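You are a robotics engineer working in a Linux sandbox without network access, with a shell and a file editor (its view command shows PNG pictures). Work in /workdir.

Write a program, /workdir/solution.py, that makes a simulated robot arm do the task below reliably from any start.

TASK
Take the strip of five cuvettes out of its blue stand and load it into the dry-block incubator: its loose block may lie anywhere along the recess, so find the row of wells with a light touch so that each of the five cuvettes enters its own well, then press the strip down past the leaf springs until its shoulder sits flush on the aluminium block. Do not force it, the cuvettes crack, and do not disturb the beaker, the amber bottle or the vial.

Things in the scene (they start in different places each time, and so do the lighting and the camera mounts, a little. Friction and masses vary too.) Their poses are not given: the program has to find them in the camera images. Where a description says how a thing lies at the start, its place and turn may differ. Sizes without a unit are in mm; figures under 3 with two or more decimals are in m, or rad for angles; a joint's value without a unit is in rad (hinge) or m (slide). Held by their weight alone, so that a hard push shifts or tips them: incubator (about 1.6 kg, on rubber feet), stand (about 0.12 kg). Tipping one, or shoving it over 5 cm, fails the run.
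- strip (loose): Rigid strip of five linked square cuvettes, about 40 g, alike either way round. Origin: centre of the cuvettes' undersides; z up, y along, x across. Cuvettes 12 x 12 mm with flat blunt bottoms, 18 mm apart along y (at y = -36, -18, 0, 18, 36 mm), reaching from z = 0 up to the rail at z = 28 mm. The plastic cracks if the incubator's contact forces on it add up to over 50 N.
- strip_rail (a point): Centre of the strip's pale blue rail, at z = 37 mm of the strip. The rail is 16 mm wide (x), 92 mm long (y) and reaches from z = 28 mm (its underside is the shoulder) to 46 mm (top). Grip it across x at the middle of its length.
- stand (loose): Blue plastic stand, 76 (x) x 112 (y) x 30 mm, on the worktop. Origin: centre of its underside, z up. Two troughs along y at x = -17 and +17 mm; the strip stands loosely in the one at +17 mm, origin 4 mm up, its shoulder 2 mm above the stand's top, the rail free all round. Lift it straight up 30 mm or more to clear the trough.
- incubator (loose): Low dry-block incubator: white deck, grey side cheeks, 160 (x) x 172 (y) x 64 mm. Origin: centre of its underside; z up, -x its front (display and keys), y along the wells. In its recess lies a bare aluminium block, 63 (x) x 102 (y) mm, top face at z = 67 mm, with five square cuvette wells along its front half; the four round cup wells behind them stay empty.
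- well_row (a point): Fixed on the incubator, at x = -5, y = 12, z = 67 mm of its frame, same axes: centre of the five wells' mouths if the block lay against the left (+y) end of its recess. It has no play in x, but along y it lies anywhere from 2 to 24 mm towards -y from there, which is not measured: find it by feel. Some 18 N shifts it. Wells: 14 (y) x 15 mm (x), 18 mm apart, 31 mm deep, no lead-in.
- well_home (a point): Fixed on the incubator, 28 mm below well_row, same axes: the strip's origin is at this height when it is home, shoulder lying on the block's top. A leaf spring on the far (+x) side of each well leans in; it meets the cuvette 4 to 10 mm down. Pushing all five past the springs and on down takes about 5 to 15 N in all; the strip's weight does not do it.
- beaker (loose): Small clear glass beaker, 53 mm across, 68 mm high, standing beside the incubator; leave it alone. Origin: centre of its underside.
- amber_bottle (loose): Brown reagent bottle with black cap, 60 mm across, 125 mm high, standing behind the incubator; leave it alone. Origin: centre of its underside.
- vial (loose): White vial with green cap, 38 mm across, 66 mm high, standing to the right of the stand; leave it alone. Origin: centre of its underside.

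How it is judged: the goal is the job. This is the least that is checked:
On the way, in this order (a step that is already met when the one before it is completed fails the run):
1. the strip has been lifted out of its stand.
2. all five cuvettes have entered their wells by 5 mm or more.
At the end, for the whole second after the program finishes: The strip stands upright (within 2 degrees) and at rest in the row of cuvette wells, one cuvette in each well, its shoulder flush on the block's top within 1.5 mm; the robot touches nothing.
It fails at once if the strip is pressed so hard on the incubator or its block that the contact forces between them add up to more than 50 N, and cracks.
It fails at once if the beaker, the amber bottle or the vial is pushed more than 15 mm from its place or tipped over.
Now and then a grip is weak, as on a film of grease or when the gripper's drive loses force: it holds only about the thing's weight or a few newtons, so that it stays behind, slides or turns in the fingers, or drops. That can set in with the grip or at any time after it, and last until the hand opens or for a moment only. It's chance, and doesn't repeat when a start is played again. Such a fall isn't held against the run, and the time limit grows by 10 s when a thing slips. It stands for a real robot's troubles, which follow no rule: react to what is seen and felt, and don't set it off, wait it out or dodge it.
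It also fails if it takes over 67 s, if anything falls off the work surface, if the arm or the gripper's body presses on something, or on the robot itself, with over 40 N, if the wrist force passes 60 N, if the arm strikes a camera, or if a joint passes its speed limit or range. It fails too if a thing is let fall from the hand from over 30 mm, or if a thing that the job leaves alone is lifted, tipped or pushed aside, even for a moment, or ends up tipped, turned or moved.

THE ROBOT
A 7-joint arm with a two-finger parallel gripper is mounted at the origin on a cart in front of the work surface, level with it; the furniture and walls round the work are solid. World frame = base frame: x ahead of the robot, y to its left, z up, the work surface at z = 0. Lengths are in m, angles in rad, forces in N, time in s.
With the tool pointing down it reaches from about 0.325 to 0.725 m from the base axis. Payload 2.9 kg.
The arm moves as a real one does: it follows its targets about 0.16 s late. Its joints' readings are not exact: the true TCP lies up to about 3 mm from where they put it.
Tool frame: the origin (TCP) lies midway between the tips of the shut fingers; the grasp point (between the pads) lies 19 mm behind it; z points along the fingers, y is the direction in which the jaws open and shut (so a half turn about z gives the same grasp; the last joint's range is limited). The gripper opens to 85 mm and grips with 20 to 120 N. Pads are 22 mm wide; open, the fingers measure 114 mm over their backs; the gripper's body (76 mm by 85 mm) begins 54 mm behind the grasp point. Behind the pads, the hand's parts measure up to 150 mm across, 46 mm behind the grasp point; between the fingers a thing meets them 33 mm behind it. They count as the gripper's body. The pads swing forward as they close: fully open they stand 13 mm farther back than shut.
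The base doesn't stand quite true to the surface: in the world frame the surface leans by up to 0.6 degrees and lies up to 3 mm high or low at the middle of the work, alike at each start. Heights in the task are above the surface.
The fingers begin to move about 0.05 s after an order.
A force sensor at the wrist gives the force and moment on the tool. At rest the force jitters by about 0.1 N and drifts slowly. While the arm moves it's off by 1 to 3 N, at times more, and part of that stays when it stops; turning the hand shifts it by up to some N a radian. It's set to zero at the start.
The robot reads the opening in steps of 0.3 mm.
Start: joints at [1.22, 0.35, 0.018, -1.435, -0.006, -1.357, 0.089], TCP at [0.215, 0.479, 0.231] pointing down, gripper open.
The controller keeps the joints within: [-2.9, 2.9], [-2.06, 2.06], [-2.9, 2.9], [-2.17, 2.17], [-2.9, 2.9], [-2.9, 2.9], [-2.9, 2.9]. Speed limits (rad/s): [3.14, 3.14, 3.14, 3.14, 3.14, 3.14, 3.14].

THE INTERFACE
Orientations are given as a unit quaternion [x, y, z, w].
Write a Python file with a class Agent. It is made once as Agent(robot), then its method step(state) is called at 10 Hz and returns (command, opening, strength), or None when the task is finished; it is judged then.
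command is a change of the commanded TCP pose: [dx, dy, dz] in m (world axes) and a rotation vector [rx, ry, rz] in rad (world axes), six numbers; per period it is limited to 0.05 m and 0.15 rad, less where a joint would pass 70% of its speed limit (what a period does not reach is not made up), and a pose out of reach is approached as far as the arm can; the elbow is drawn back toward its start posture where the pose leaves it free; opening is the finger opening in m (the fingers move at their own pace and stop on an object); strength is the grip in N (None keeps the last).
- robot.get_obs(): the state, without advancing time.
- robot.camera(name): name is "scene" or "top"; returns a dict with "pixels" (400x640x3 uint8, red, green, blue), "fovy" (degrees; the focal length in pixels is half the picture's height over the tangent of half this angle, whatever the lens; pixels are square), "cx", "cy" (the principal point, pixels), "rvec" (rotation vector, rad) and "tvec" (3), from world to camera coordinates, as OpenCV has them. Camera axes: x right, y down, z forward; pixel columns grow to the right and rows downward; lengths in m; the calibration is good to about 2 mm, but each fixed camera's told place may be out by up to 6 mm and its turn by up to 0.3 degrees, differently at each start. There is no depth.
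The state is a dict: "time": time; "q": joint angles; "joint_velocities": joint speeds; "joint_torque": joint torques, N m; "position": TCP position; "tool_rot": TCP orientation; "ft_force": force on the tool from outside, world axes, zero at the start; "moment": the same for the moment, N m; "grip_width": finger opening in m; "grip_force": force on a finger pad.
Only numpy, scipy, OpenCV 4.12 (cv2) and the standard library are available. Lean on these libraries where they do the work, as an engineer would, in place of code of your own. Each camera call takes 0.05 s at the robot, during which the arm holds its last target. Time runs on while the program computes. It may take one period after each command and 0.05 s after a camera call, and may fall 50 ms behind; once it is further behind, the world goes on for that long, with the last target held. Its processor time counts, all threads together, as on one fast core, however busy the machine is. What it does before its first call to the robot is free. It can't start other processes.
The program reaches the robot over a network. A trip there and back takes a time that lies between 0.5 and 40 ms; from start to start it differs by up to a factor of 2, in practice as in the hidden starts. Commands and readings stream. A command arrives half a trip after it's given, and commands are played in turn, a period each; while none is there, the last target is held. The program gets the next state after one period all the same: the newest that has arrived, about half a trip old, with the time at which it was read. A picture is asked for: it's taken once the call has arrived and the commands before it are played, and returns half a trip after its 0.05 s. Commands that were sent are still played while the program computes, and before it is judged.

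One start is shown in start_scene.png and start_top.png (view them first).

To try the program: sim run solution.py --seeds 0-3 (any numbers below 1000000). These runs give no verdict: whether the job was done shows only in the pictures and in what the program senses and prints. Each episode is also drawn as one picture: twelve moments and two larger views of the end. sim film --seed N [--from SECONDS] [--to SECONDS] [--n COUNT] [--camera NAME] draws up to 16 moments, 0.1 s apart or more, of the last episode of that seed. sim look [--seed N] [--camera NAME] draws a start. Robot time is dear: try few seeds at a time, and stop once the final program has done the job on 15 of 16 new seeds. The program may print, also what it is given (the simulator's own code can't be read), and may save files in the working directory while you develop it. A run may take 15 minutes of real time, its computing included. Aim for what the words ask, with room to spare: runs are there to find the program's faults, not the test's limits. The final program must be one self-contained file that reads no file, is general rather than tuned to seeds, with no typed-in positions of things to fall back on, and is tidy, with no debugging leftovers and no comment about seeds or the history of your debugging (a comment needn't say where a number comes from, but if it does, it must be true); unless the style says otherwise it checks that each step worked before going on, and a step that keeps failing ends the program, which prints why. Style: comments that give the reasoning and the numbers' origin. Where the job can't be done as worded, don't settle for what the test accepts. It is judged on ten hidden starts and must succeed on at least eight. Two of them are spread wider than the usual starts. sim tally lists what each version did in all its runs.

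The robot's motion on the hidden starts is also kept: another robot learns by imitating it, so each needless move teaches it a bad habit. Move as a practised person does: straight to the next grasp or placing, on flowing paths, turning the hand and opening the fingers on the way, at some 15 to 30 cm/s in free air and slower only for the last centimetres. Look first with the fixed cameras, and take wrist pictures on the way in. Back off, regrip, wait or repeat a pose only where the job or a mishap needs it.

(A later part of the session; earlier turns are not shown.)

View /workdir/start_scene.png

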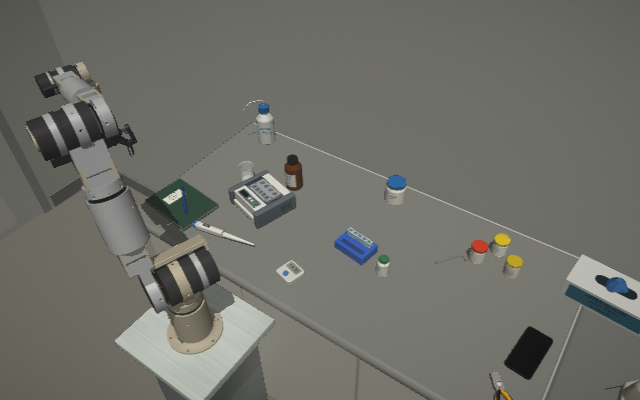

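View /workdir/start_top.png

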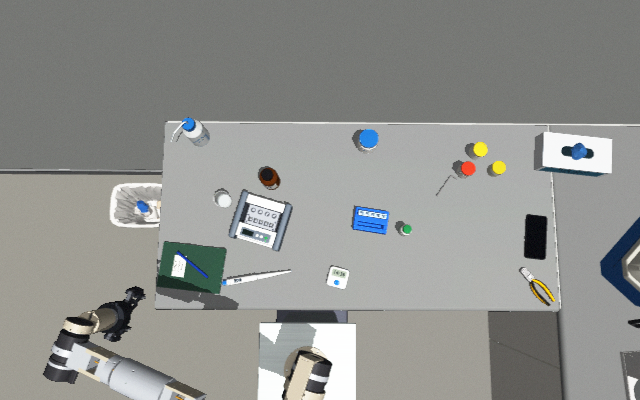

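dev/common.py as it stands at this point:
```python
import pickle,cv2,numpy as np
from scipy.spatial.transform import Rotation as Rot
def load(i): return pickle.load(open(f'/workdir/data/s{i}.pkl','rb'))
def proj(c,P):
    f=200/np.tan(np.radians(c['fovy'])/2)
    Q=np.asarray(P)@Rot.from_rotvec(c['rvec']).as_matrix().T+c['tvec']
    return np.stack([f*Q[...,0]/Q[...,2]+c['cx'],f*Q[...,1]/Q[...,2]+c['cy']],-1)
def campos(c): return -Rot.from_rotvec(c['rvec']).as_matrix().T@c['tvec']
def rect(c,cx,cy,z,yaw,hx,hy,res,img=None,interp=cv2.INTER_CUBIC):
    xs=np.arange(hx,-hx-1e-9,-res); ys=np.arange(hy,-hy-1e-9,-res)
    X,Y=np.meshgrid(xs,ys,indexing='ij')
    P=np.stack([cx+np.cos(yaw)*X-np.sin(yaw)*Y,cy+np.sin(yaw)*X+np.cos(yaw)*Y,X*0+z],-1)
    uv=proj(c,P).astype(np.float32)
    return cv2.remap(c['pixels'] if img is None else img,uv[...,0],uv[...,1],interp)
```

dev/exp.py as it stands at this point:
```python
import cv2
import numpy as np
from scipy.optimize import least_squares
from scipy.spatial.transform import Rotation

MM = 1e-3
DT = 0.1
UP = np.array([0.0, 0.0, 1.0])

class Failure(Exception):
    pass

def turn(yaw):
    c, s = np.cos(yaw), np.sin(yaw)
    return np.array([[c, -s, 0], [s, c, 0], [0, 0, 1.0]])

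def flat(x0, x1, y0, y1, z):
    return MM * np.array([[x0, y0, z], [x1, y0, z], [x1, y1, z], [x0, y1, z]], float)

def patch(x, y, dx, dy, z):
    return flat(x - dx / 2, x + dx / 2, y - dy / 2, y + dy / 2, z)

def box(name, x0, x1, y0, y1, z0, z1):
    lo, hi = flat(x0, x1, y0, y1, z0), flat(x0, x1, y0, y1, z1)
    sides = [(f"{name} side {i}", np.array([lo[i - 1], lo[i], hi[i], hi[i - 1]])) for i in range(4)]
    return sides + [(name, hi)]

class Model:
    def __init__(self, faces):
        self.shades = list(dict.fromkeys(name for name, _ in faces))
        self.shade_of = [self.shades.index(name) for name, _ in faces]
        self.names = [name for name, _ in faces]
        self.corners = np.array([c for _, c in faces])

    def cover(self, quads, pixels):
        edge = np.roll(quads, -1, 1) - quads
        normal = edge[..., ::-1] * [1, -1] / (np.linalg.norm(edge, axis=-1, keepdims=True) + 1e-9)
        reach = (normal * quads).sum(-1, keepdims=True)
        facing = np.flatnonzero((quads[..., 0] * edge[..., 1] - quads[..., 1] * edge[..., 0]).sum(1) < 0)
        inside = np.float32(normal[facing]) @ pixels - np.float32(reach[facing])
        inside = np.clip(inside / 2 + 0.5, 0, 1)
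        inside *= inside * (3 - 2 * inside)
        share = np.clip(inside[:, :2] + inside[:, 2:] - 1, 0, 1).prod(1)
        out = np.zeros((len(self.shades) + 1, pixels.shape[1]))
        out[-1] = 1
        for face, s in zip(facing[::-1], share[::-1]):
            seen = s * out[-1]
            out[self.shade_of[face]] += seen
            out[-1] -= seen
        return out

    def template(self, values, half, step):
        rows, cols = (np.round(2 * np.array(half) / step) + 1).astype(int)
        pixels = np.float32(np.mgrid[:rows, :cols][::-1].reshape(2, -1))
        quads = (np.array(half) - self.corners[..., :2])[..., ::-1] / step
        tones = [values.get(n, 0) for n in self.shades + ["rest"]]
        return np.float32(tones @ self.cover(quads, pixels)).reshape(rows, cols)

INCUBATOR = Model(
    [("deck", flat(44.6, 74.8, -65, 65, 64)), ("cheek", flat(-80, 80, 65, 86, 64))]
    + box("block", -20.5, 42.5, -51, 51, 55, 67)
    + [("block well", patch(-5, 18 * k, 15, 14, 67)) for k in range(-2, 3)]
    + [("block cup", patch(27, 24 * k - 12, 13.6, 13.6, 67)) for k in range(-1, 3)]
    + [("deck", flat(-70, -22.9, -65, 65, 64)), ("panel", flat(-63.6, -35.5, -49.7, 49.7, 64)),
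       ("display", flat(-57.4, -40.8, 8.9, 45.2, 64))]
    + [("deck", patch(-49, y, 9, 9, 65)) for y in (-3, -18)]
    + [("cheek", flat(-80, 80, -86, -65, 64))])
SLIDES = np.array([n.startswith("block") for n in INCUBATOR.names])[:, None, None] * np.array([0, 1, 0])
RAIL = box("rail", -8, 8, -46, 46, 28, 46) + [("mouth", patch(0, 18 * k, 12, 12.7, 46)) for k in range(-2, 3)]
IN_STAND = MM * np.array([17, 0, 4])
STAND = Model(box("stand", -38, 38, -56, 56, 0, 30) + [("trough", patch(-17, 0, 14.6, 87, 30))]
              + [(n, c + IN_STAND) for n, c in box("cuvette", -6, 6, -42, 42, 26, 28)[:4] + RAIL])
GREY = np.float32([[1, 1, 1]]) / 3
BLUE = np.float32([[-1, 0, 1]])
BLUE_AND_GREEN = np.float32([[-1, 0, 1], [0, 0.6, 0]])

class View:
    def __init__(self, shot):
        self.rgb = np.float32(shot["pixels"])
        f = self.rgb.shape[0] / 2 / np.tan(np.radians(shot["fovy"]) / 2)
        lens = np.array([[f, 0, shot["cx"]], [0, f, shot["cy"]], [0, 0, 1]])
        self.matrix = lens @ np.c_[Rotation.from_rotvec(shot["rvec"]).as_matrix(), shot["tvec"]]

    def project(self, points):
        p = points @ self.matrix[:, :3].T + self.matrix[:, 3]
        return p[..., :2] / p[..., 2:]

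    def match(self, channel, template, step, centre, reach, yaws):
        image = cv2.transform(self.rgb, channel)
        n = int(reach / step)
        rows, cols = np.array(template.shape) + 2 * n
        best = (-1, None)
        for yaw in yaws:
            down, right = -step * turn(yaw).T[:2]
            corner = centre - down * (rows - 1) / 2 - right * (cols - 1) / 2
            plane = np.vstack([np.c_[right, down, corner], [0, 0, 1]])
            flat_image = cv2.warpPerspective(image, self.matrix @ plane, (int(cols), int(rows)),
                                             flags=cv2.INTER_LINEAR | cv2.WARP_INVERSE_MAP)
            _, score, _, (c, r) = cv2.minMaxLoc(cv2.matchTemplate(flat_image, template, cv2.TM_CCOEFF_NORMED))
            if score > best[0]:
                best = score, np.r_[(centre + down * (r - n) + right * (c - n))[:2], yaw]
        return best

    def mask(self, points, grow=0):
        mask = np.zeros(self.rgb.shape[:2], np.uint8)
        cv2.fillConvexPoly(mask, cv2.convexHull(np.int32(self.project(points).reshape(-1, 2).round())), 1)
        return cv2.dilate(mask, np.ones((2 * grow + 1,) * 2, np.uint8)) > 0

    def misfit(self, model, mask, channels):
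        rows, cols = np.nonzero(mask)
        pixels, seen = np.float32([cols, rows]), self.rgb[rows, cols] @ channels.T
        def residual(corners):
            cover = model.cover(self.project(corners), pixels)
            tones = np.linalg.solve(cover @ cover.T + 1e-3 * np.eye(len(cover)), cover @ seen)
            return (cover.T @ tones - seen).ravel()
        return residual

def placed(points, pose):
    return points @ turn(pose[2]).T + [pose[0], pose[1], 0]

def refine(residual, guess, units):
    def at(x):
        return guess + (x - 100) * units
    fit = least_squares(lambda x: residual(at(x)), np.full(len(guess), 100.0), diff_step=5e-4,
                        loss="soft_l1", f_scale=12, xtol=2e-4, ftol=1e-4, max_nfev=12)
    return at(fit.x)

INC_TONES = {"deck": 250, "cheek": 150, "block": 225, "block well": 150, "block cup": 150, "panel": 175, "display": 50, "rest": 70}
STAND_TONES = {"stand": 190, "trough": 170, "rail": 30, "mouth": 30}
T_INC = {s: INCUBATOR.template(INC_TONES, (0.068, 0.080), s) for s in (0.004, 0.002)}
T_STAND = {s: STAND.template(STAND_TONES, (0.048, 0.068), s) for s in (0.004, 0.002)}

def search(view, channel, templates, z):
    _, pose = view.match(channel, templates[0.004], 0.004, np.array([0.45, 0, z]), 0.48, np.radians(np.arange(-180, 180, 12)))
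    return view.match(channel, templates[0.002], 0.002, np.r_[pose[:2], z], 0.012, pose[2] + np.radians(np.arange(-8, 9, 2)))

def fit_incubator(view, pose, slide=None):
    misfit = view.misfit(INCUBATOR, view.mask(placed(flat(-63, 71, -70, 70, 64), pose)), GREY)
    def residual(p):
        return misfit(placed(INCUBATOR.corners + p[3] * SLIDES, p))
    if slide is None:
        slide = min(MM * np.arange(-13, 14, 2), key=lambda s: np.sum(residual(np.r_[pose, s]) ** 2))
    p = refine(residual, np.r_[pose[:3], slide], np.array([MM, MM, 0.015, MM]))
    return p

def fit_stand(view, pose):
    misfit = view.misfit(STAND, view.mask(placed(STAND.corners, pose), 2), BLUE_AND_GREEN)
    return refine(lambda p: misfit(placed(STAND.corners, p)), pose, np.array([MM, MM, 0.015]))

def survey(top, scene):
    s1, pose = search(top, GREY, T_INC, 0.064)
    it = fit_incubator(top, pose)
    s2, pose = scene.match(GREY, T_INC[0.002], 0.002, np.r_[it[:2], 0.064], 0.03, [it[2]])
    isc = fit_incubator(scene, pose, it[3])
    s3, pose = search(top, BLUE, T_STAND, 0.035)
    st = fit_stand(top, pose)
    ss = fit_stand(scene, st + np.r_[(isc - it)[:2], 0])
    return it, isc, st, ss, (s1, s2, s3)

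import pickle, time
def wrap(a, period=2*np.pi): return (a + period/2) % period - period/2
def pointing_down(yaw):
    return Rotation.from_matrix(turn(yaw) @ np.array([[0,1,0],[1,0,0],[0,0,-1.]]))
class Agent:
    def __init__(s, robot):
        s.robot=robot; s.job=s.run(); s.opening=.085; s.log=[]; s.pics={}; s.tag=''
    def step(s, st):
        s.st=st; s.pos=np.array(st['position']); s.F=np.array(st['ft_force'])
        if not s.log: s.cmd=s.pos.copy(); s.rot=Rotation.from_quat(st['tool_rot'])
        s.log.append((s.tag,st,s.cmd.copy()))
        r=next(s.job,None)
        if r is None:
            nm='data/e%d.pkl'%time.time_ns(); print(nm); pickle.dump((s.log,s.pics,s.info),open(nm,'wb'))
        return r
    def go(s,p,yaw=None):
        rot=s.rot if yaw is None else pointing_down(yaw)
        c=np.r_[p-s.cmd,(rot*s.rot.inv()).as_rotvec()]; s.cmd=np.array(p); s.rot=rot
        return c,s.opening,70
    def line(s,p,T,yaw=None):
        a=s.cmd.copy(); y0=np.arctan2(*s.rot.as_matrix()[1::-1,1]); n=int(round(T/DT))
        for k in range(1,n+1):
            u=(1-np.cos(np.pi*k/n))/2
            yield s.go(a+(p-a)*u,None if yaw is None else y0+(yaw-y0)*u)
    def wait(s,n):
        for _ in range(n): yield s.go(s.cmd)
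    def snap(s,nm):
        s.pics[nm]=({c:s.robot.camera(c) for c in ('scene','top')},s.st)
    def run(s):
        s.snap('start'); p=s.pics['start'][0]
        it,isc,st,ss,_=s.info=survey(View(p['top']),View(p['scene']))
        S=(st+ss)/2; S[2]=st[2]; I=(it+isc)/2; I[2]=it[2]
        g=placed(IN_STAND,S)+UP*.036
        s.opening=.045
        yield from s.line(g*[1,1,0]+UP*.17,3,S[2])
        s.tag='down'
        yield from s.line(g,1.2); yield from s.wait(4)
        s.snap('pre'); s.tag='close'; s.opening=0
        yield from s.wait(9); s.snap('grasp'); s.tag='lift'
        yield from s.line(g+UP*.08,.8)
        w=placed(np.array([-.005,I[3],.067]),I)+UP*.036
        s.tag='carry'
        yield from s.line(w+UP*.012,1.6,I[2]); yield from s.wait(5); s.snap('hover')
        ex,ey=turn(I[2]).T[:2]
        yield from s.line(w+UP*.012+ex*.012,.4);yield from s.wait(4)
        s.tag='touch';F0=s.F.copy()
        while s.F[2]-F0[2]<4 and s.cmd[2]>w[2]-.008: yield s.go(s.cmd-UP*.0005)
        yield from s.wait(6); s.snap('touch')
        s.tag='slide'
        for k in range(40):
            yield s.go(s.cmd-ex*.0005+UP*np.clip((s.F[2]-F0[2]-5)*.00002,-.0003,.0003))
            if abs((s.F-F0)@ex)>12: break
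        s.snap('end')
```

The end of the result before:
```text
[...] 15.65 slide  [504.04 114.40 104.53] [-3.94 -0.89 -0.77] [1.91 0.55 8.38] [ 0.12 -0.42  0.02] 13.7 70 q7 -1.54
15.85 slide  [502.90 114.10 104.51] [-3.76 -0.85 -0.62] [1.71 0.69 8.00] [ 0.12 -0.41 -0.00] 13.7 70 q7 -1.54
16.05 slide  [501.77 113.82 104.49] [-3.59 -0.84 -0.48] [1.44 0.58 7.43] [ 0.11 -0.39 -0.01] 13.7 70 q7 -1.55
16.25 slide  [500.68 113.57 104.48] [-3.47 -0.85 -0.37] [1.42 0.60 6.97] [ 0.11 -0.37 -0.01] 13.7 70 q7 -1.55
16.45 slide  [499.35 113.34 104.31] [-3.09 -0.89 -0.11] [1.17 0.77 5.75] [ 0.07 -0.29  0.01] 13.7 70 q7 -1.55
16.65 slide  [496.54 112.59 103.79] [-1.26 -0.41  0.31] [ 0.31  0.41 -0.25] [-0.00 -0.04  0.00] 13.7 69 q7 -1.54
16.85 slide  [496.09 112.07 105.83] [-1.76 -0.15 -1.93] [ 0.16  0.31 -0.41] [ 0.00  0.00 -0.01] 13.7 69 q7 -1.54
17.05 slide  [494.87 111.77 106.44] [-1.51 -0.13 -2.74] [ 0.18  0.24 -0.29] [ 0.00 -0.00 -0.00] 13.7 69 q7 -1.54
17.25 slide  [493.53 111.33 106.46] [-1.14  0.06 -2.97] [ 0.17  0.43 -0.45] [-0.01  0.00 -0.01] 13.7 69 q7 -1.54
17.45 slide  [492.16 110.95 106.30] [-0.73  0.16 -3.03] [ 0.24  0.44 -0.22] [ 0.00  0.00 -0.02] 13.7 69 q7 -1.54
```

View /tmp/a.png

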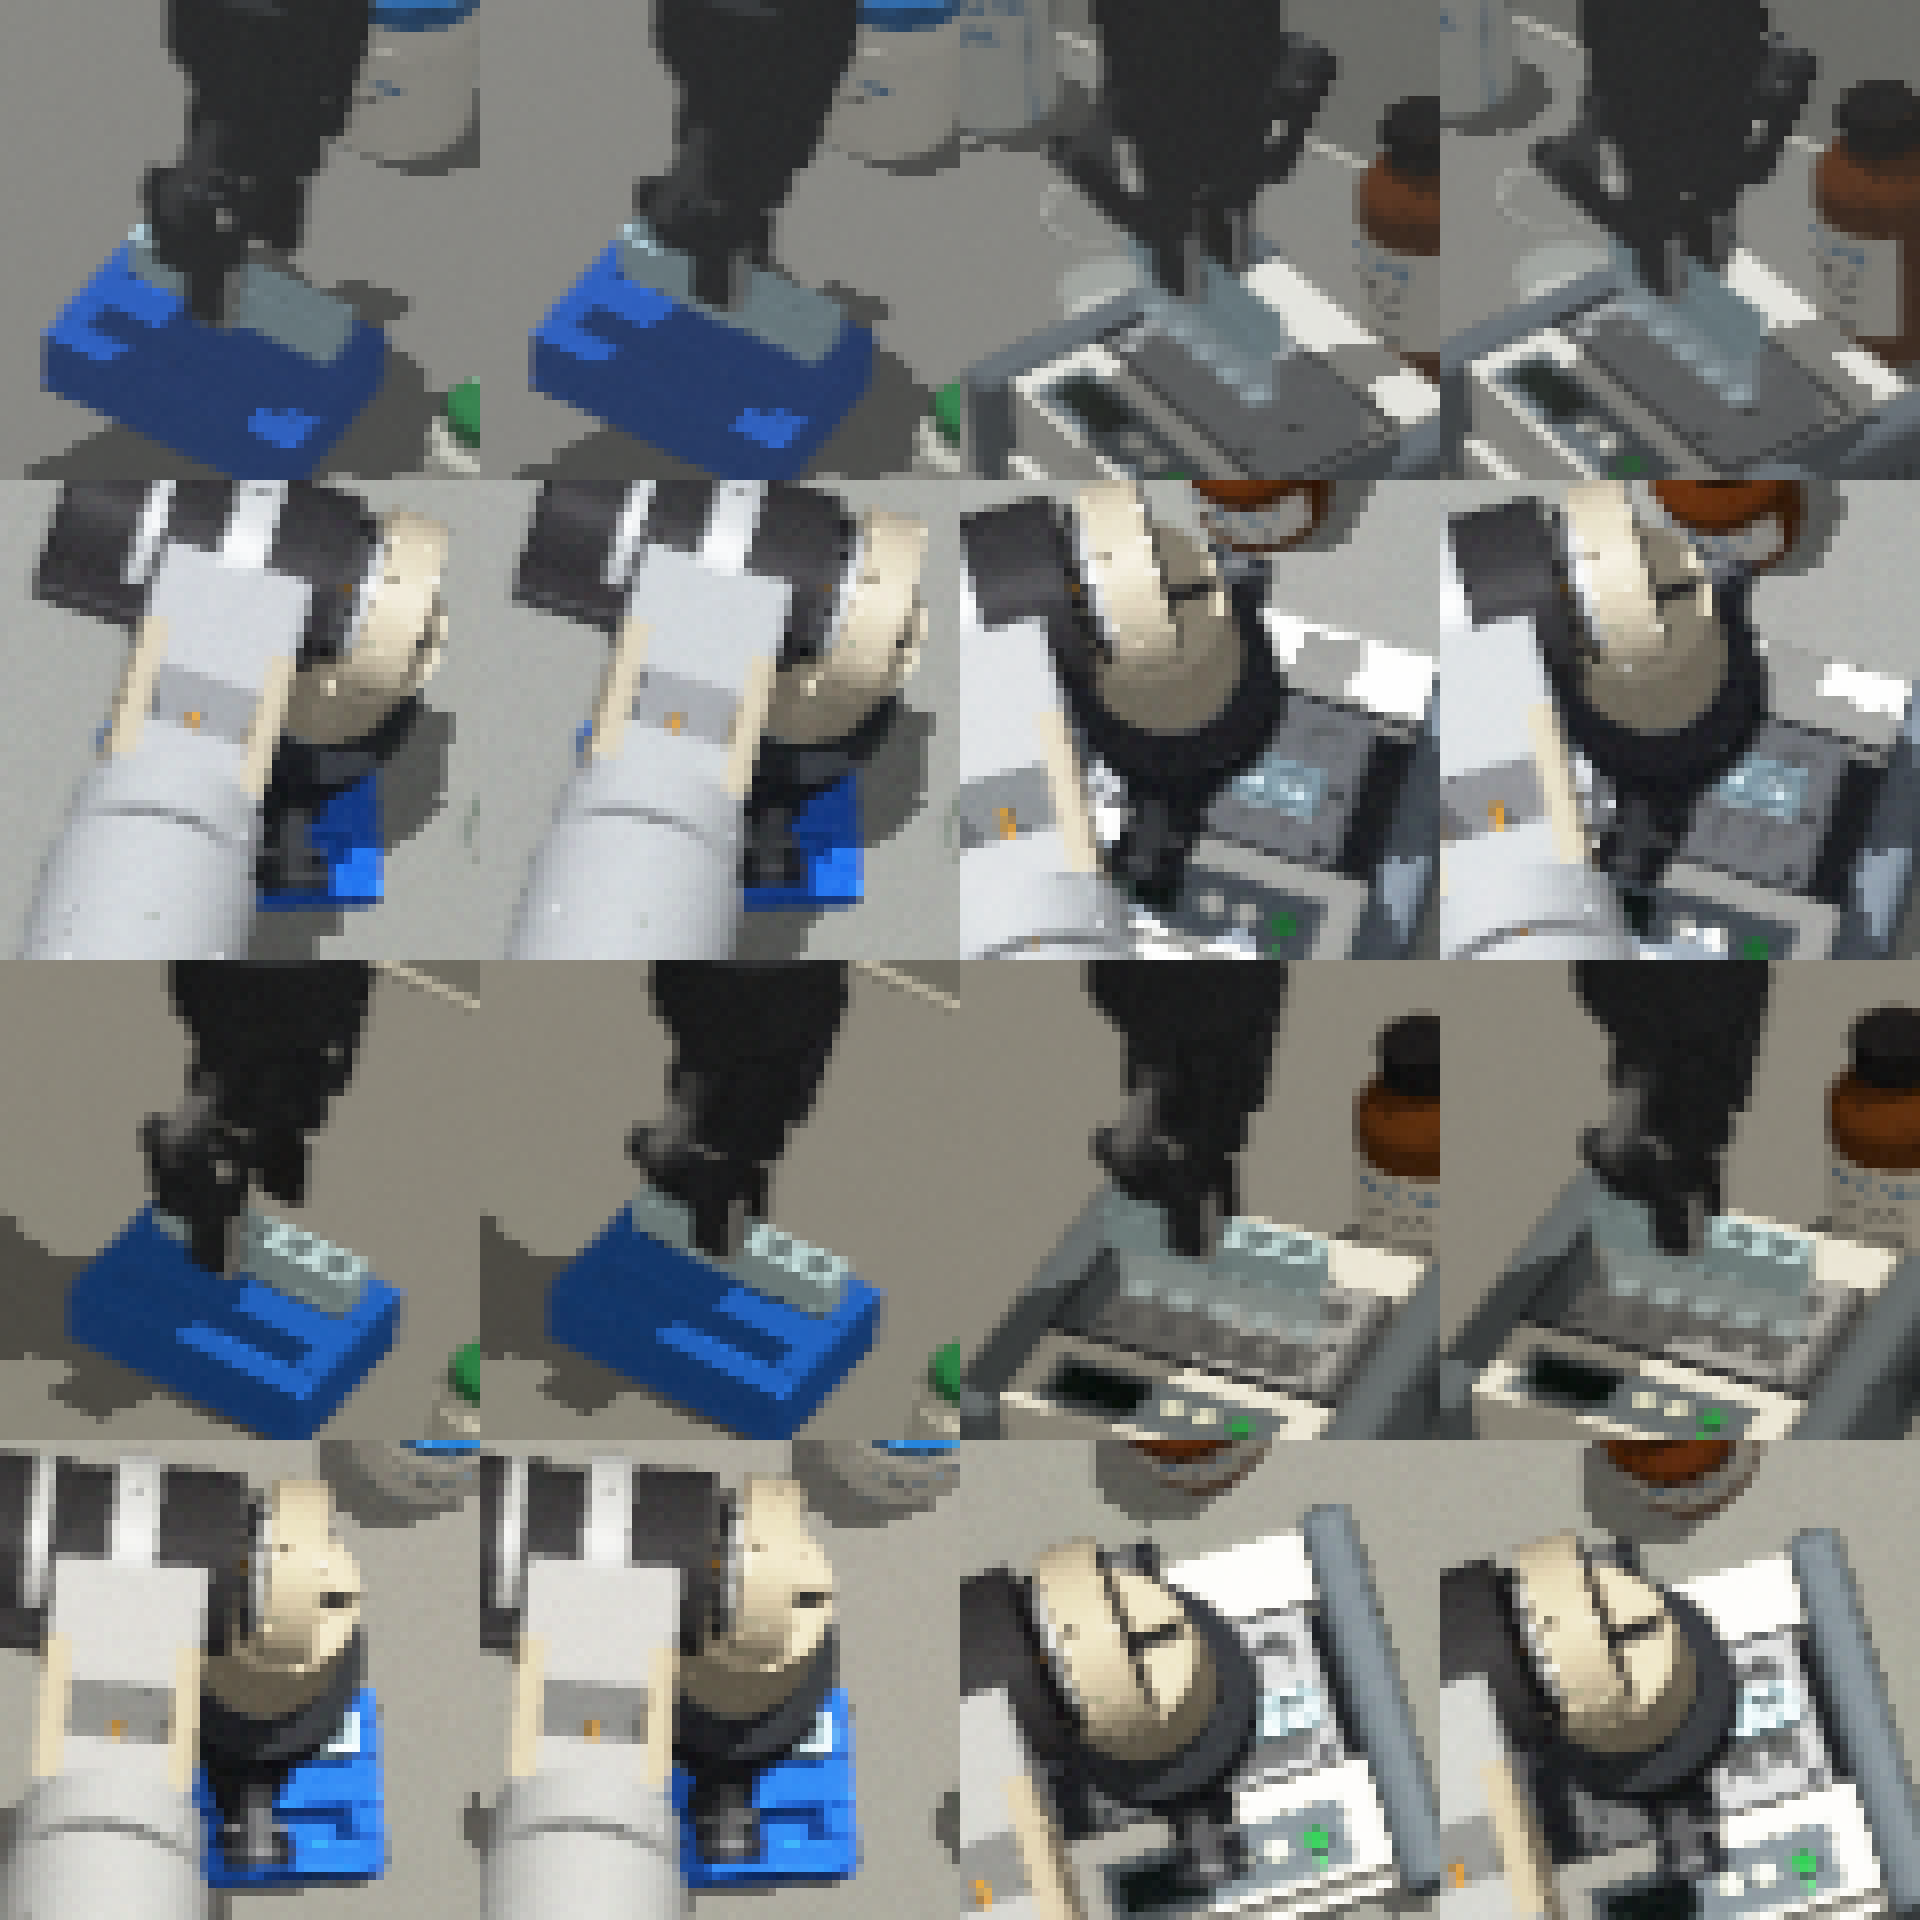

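```bash
cd /workdir; cat > dev/chan.py <<'E'
from common import *
import sys
rows=[]
for f in sys.argv[1:]:
  log,pics,info=pickle.load(open(f,'rb'))
  for nm in ('grasp','hover'):
    c,st=pics[nm];u=proj(c['scene'],st['position']).astype(int)
    im=c['scene']['pixels'][u[1]-20:u[1]+24,u[0]-24:u[0]+24].astype(np.float32)
    wb=np.median(c['scene']['pixels'][150:300,300:450].reshape(-1,3),0);im2=im*wb.mean()/wb
    R,G,B=im2.transpose(2,0,1)
    r=[im[...,::-1]*1.3]+[np.dstack([x]*3) for x in (R*1.5,(G-R)*6+60,(G-(R+B)/2)*12+100)]
    rows.append(cv2.resize(np.hstack(r).clip(0,255).astype(np.uint8),None,fx=10,fy=10,interpolation=0))
  print([np.round(Rot.from_quat(pics[n][1]['tool_rot']).as_matrix()[:,2]*57.3,2) for n in pics], [np.round(np.degrees(np.arctan2(*Rot.from_quat(pics[n][1]['tool_rot']).as_matrix()[1::-1,1])),2) for n in pics],np.degrees([info[2][2],info[0][2]]))
cv2.imwrite('/tmp/a.png',np.vstack(rows))
E
python3 dev/chan.py data/x0.pkl data/x1.pkl
```

View /tmp/a.png

```text
[array([ -0.2 ,  -0.27, -57.3 ]), array([ 4.00e-02,  3.30e-01, -5.73e+01]), array([ -0.13,   0.36, -57.3 ]), array([  0.15,   0.29, -57.3 ]), array([  0.26,   0.28, -57.3 ]), array([ 3.00e-02,  2.50e-01, -5.73e+01])] [np.float64(-24.2), np.float64(1.58), np.float64(1.59), np.float64(-16.64), np.float64(-16.59), np.float64(-16.51)] [  1.54722753 -16.62370645]
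[array([ -0.2 ,  -0.27, -57.3 ]), array([  0.06,   0.33, -57.3 ]), array([ -0.15,   0.27, -57.3 ]), array([ 3.00e-02,  2.00e-01, -5.73e+01]), array([  0.07,   0.34, -57.3 ]), array([ -0.12,   0.31, -57.3 ])] [np.float64(-24.2), np.float64(2.01), np.float64(1.98), np.float64(15.49), np.float64(15.49), np.float64(15.47)] [ 1.97508809 15.45041   ]
```

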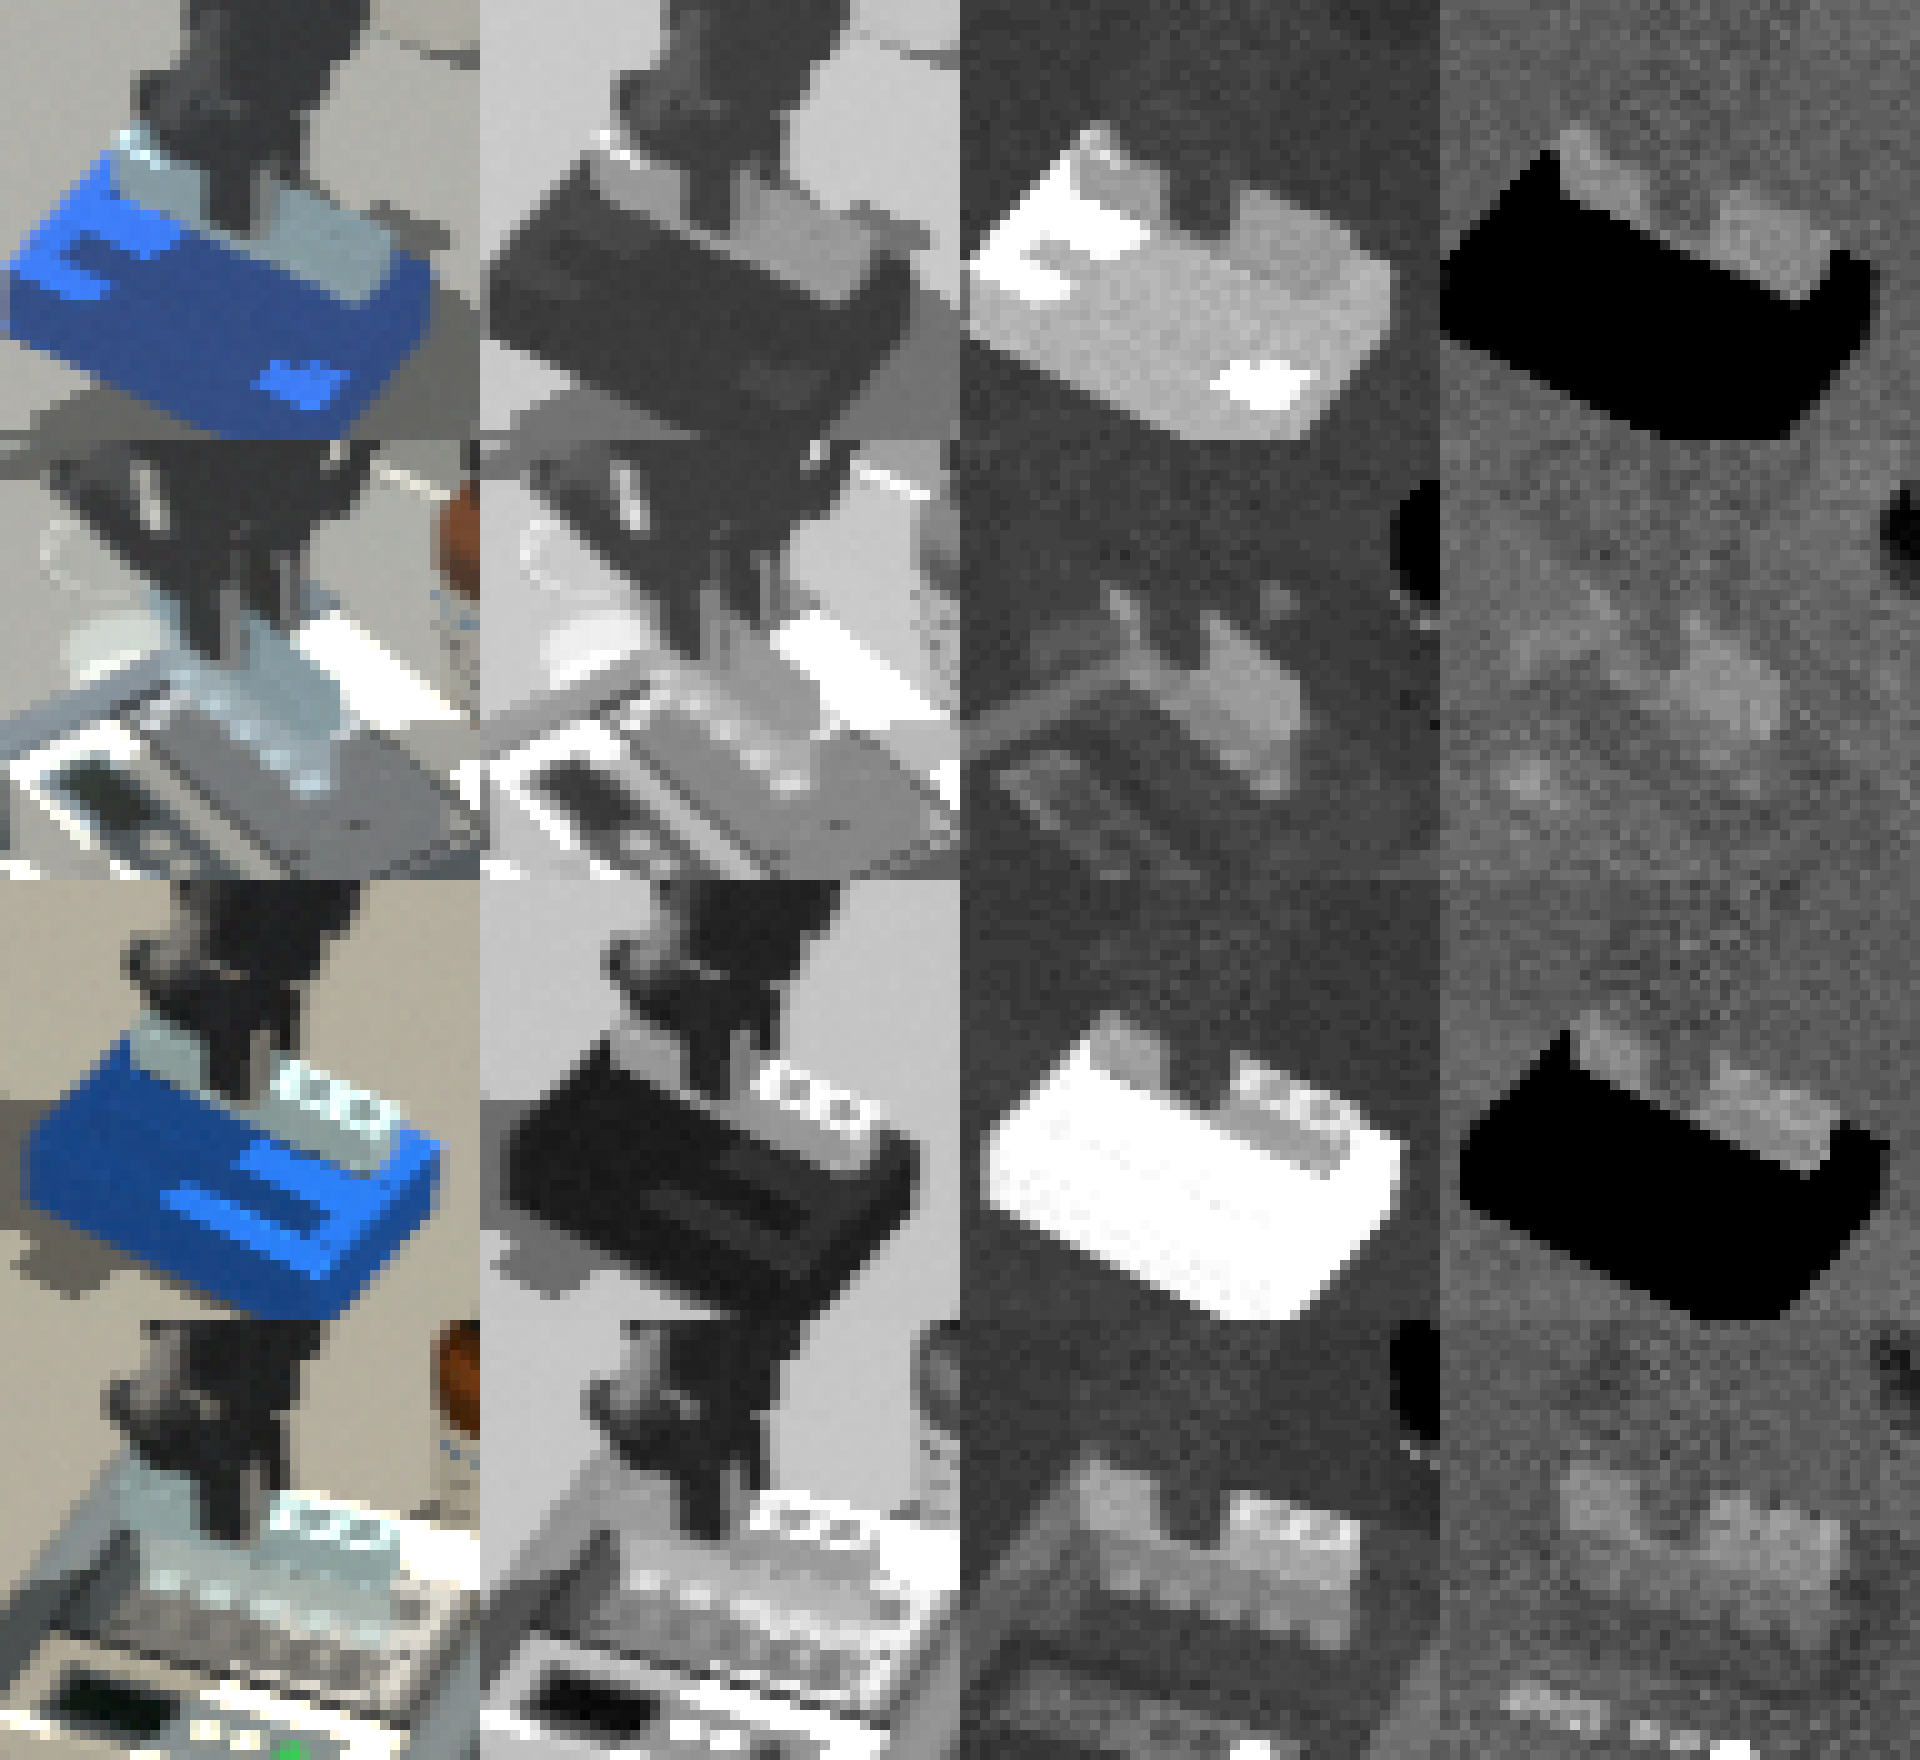

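```bash
cd /workdir; cat > dev/ctl.py <<'E'

def wrap(a, period=2*np.pi): return (a + period/2) % period - period/2
def pointing_down(yaw):
    return Rotation.from_matrix(turn(yaw) @ np.array([[0,1,0],[1,0,0],[0,0,-1.]]))

def finger(pad=7, back=14, w=7, tip=0):
    return box("pad",-8-pad,-8,-11,11,0,37)+box("finger",-8-back,-8-pad,-w,w,tip,45)
def gripped(**k):
    stand=[(n,c-IN_STAND) for n,c in box("stand",-38,38,-56,56,0,30)[-1:]]
    far=[("finger",c) for n,c in box("finger",8,22,-11,11,0,45)]
    f=[(n.split()[0] if n.startswith('finger') else n,c) for n,c in finger(**k)]
    m=Model(stand+far+RAIL+f)
    m.hand=np.array([n.split()[0] in('finger','pad') for n in m.names])[:,None,None]
    return m
GRIPPED=gripped()
RED=np.float32([[1,0,0]])
def fit_grip(view, pose, model=GRIPPED, p0=None):
    # pose: strip pose as the scene camera saw it; p: push x, slide y, hand y, hand z
    def corners(p): return placed(model.corners+[p[0],p[1],0.004]+model.hand*[0,p[2],p[3]],pose)
    rail=np.array([c for n,c in RAIL])
    def misfit(p,grow):
        return view.misfit(model,view.mask(placed(rail+[p[0],p[1],.004],pose),grow)&view.mask(placed(np.r_[flat(-40,8,-54,50,26),flat(-8,-8,-46,46,46)]+[p[0],p[1],.004],pose)),RED)
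    p=np.array([0,0,0,.035]) if p0 is None else p0
    if p0 is None:
        m=misfit(p,4)
        p=min((p+[a,0,b,0] for a in MM*np.arange(-9,10,3) for b in MM*np.arange(-8,9,4)),key=lambda p:np.abs(m(corners(p))).sum())
    for _ in range(2):
        m=misfit(p,2); p=refine(lambda p:m(corners(p)),p,np.full(4,MM))
    return p,m(corners(p))

def timed_path(points, radii, v_end=0.0, v_max=0.28, accel=0.55):
    dense=[points[0]]
    u=np.linspace(0,1,30)[:,None]
    for a,b,c,r in zip(points,points[1:],points[2:],radii):
        p,q=(b+(e-b)*min(r/np.linalg.norm(e-b),1) for e in (a,c))
        dense+= [*np.linspace(dense[-1],p,30)[1:],*((1-u)**2*p+2*u*(1-u)*b+u**2*q)[1:]]
    dense=np.array(dense+[points[-1]])
    s=np.r_[0,np.cumsum(np.linalg.norm(np.diff(dense,axis=0),axis=1))]
    grid=np.linspace(0,s[-1],max(int(s[-1]/.002),4))
    P=np.array([np.interp(grid,s,d) for d in dense.T]).T
    bend=np.linalg.norm(np.gradient(np.gradient(P,grid,axis=0),grid,axis=0),axis=1)
    cap=np.minimum(v_max**2,accel/(bend+1e-6)); cap[0]=0; cap[-1]=v_end**2
    v=np.sqrt((cap+2*accel*np.abs(grid[:,None]-grid)).min(1))
    t=np.r_[0,np.cumsum(2*np.diff(grid)/(v[1:]+v[:-1]))]
    ticks=np.linspace(0,t[-1],int(np.ceil(t[-1]/DT))+1)[1:]
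    return np.array([np.interp(ticks,t,d) for d in P.T]).T

import pickle, time
class Agent:
    def __init__(s, robot):
        s.robot=robot; s.job=s.run(); s.opening=.085; s.log=[]; s.pics={}; s.tag=''; s.info={}
    def step(s, st):
        s.st=st; s.pos=np.array(st['position']); s.F=np.array(st['ft_force'])
        if not s.log:
            s.cmd=np.array([.215,.479,.231]); s.yaw=np.arctan2(*Rotation.from_quat(st['tool_rot']).as_matrix()[1::-1,1])
        s.log.append((s.tag,st,s.cmd.copy()))
        r=next(s.job,None)
        if r is None:
            nm='data/e%d.pkl'%time.time_ns(); print(nm); pickle.dump((s.log,s.pics,s.info),open(nm,'wb'))
        return r
    def go(s,p,yaw=None):
        yaw=s.yaw if yaw is None else yaw
        c=np.r_[p-s.cmd,0,0,yaw-s.yaw]; s.cmd=np.array(p); s.yaw=yaw
        return c,s.opening,60
    def travel(s,pts,radii,yaw=None,span=(0,1),**k):
        P=timed_path([s.cmd]+pts,radii,**k); y0=s.yaw; yaw=y0 if yaw is None else yaw
        for i,p in enumerate(P,1):
            u=np.clip((i/len(P)-span[0])/(span[1]-span[0]),0,1)
            yield s.go(p,y0+(yaw-y0)*u*u*(3-2*u))
    def snap(s,nm,cams=('scene',)):
        s.pics[nm]=({c:s.robot.camera(c) for c in cams},s.st); return [View(v) for v in s.pics[nm][0].values()]
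    def run(s):
        top,scene=s.snap('start',('top','scene'))
        it,isc,st,ss,_=s.info['survey']=survey(top,scene)
        St,Ss=placed(IN_STAND,st),placed(IN_STAND,ss)
        Wt,Ws=[placed(np.array([-.005,i[3],.067]),i) for i in (it,isc)]
        g=(St+Ss)/2+UP*.035
        s.opening=.045
        over=g*[1,1,0]+UP*.16; mid=(s.cmd+over)/2; mid[:2]*=max(1,.42/np.hypot(*mid[:2]))
        yield from s.travel([mid,over,g],[.28,.085],st[2],(0,.8))
        s.tag='settle'
        while s.pos[2]-g[2]>.005: yield s.go(s.cmd)
        s.tag='close'; s.opening=0
        while s.st['grip_force']<10: yield s.go(s.cmd)
        yield s.go(s.cmd)
        scene,=s.snap('grasp'); tcp=s.pos.copy()
        p,_=fit_grip(scene,np.r_[Ss[:2],st[2]]); s.info['grip']=p
        hand=Ss+turn(st[2])@[p[0],p[1]+p[2],0]
        bias=(tcp-hand)*[1,1,0]
        w=Ss+bias+((Wt-St)+(Ws-Ss))/2+turn(it[2])@[0,p[2],0]; w[2]=tcp[2]+.063
        s.info['w']=w; print('grip',np.round(p*1e3,1),'w',np.round(w*1e3,1))
        s.tag='carry'
        h=w[2]+.028
        yield from s.travel([np.r_[s.cmd[:2],h],np.r_[w[:2],h],w+UP*.008],[.045,.02],it[2],(.25,.85),v_end=.02)
        s.tag='near'
        while s.pos[2]-w[2]>.010: yield s.go(s.cmd-UP*.001)
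        s.snap('hover')
        s.F0=s.F.copy(); s.tag='feel'
        yield from s.feel(w)
        s.tag='press'
        yield from s.press(w[2]-.028)
        s.snap('home')
        s.tag='open'; s.opening=.04
        yield s.go(s.cmd+UP*.001)
        while s.st['grip_width']<.024: yield s.go(s.cmd)
        yield from s.travel([s.cmd+UP*.07],[])
        yield s.go(s.cmd)
        s.snap('end',('top','scene'))
    def feel(s,w):
        out=w*[1,1,0]/np.hypot(*w[:2]); side=np.cross(UP,out)
        ref=w.copy(); top=w[2]; touched=False
        goals=[]; d=1
        for row,half in [(0,2.5),(2,3.5),(-2,3.5),(0,5),(4,5),(-4,5),(1,6),(-1,6),(3,6),(-3,6),(6,6),(-6,6)]:
            goals+=[(row,d*half),(row,-d*half)]; d=-d
        goals=[w+MM*(a*out+b*side) for a,b in goals]
        z=s.cmd[2]
        while goals:
            f=s.F[2]-s.F0[2]; depth=top-s.pos[2]
            if depth>(.002 if touched else .0035): s.info['top']=top; s.info['touched']=touched; w[2]=top; return
            if f>1.5:
                if not touched: touched=True; top=s.pos[2]; s.tag='slide'
                to=(goals[0]-ref)*[1,1,0]; n=np.linalg.norm(to)
                ref=ref+to*min(1,.0007/(n+1e-9))
                if n<1e-4 and abs((s.pos-goals[0])@side)<.001: goals.pop(0)
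            elif touched and depth>.0004:
                ref=s.pos.copy()
            z+=np.clip((f-4)*.00008,-.0004,.001) if touched else -(.001 if s.pos[2]-top>.004 else .0006)
            p=ref+np.clip(.7*(ref-s.pos),-.002,.002); p[2]=z
            yield s.go(p)
        raise Failure('no wells')
    def press(s,home):
        slide=0; last=s.pos[2]
        for _ in range(60):
            F=s.F-s.F0; left=s.pos[2]-home
            if left>.004: slide=max(F[2],.8*slide); limit=26
            else: limit=min(slide+8,26)
            if left<=.004 and F[2]>limit-4 and last-s.pos[2]<.00015: break
            last=s.pos[2]
            d=np.clip((limit-F[2])*.0001,-.001,.0022)
            yield s.go(s.cmd-UP*d+np.clip(F*[1,1,0]*.00008,-.0004,.0004))
        s.info['home']=s.pos.copy(); print('home',np.round((s.pos-s.info['w']+UP*.028)*1e3,1),'slide',round(slide,1),s.info['touched'])
E
cat > dev/r.sh <<'E'
#!/bin/bash
sim run $1 --seeds $2 | tee /tmp/o | grep -v "drawn\|printed\|data/e"; awk -v p=$3 '/^seed/{s=$2; sub(":","",s)} /data\/e/{print "mv",$1,"data/" p s ".pkl"}' /tmp/o | sh
E
chmod +x dev/r.sh; cat dev/base.py dev/ctl.py > dev/exp.py; cat > dev/t2.py <<'E'
from exp import *
for i in (0,1):
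    log,pics,(it,isc,st,ss,_)=pickle.load(open(f'data/x{i}.pkl','rb'))
    t=time.process_time();p,r=fit_grip(View(pics['grasp'][0]['scene']),np.r_[placed(IN_STAND,ss)[:2],st[2]]);print(p*1e3,r.std(),time.process_time()-t)
E
python3 dev/t2.py
```

```text
[-1.2700069  -0.45190182 -2.551207   50.22689949] 5.632943537103983 0.0321964079999999
[-0.8773616  -0.29045734  2.27526729 50.22152601] 10.12611254418942 0.0283385490000001
```

```bash
cd /workdir; cat > dev/t2.py <<'E'
from exp import *
ims=[]
for i in (0,1):
    log,pics,(it,isc,st,ss,_)=pickle.load(open(f'data/x{i}.pkl','rb'))
    v=View(pics['grasp'][0]['scene']);pose=np.r_[placed(IN_STAND,ss)[:2],st[2]]
    # rectify on the rail's near face
    Y,Z=np.meshgrid(np.arange(60,-60,-.125),np.arange(90,0,-.125))
    uv=v.project(placed(MM*np.stack([Y*0-9,Y,Z+4],-1),pose)).astype(np.float32)
    im=cv2.remap(v.rgb,uv[...,0],uv[...,1],cv2.INTER_CUBIC)[...,::-1]*1.6
    im=im.clip(0,255).astype(np.uint8).copy()
    for z in (28,36,46): cv2.line(im,(0,(90-z)*8),(960,(90-z)*8),(0,0,255))
    for y in (-46,-11,11,46): cv2.line(im,((60-y)*8,0),((60-y)*8,720),(0,0,255))
    ims.append(im)
cv2.imwrite('/tmp/a.png',np.hstack(ims))
E
python3 dev/t2.py
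```

View /tmp/a.png

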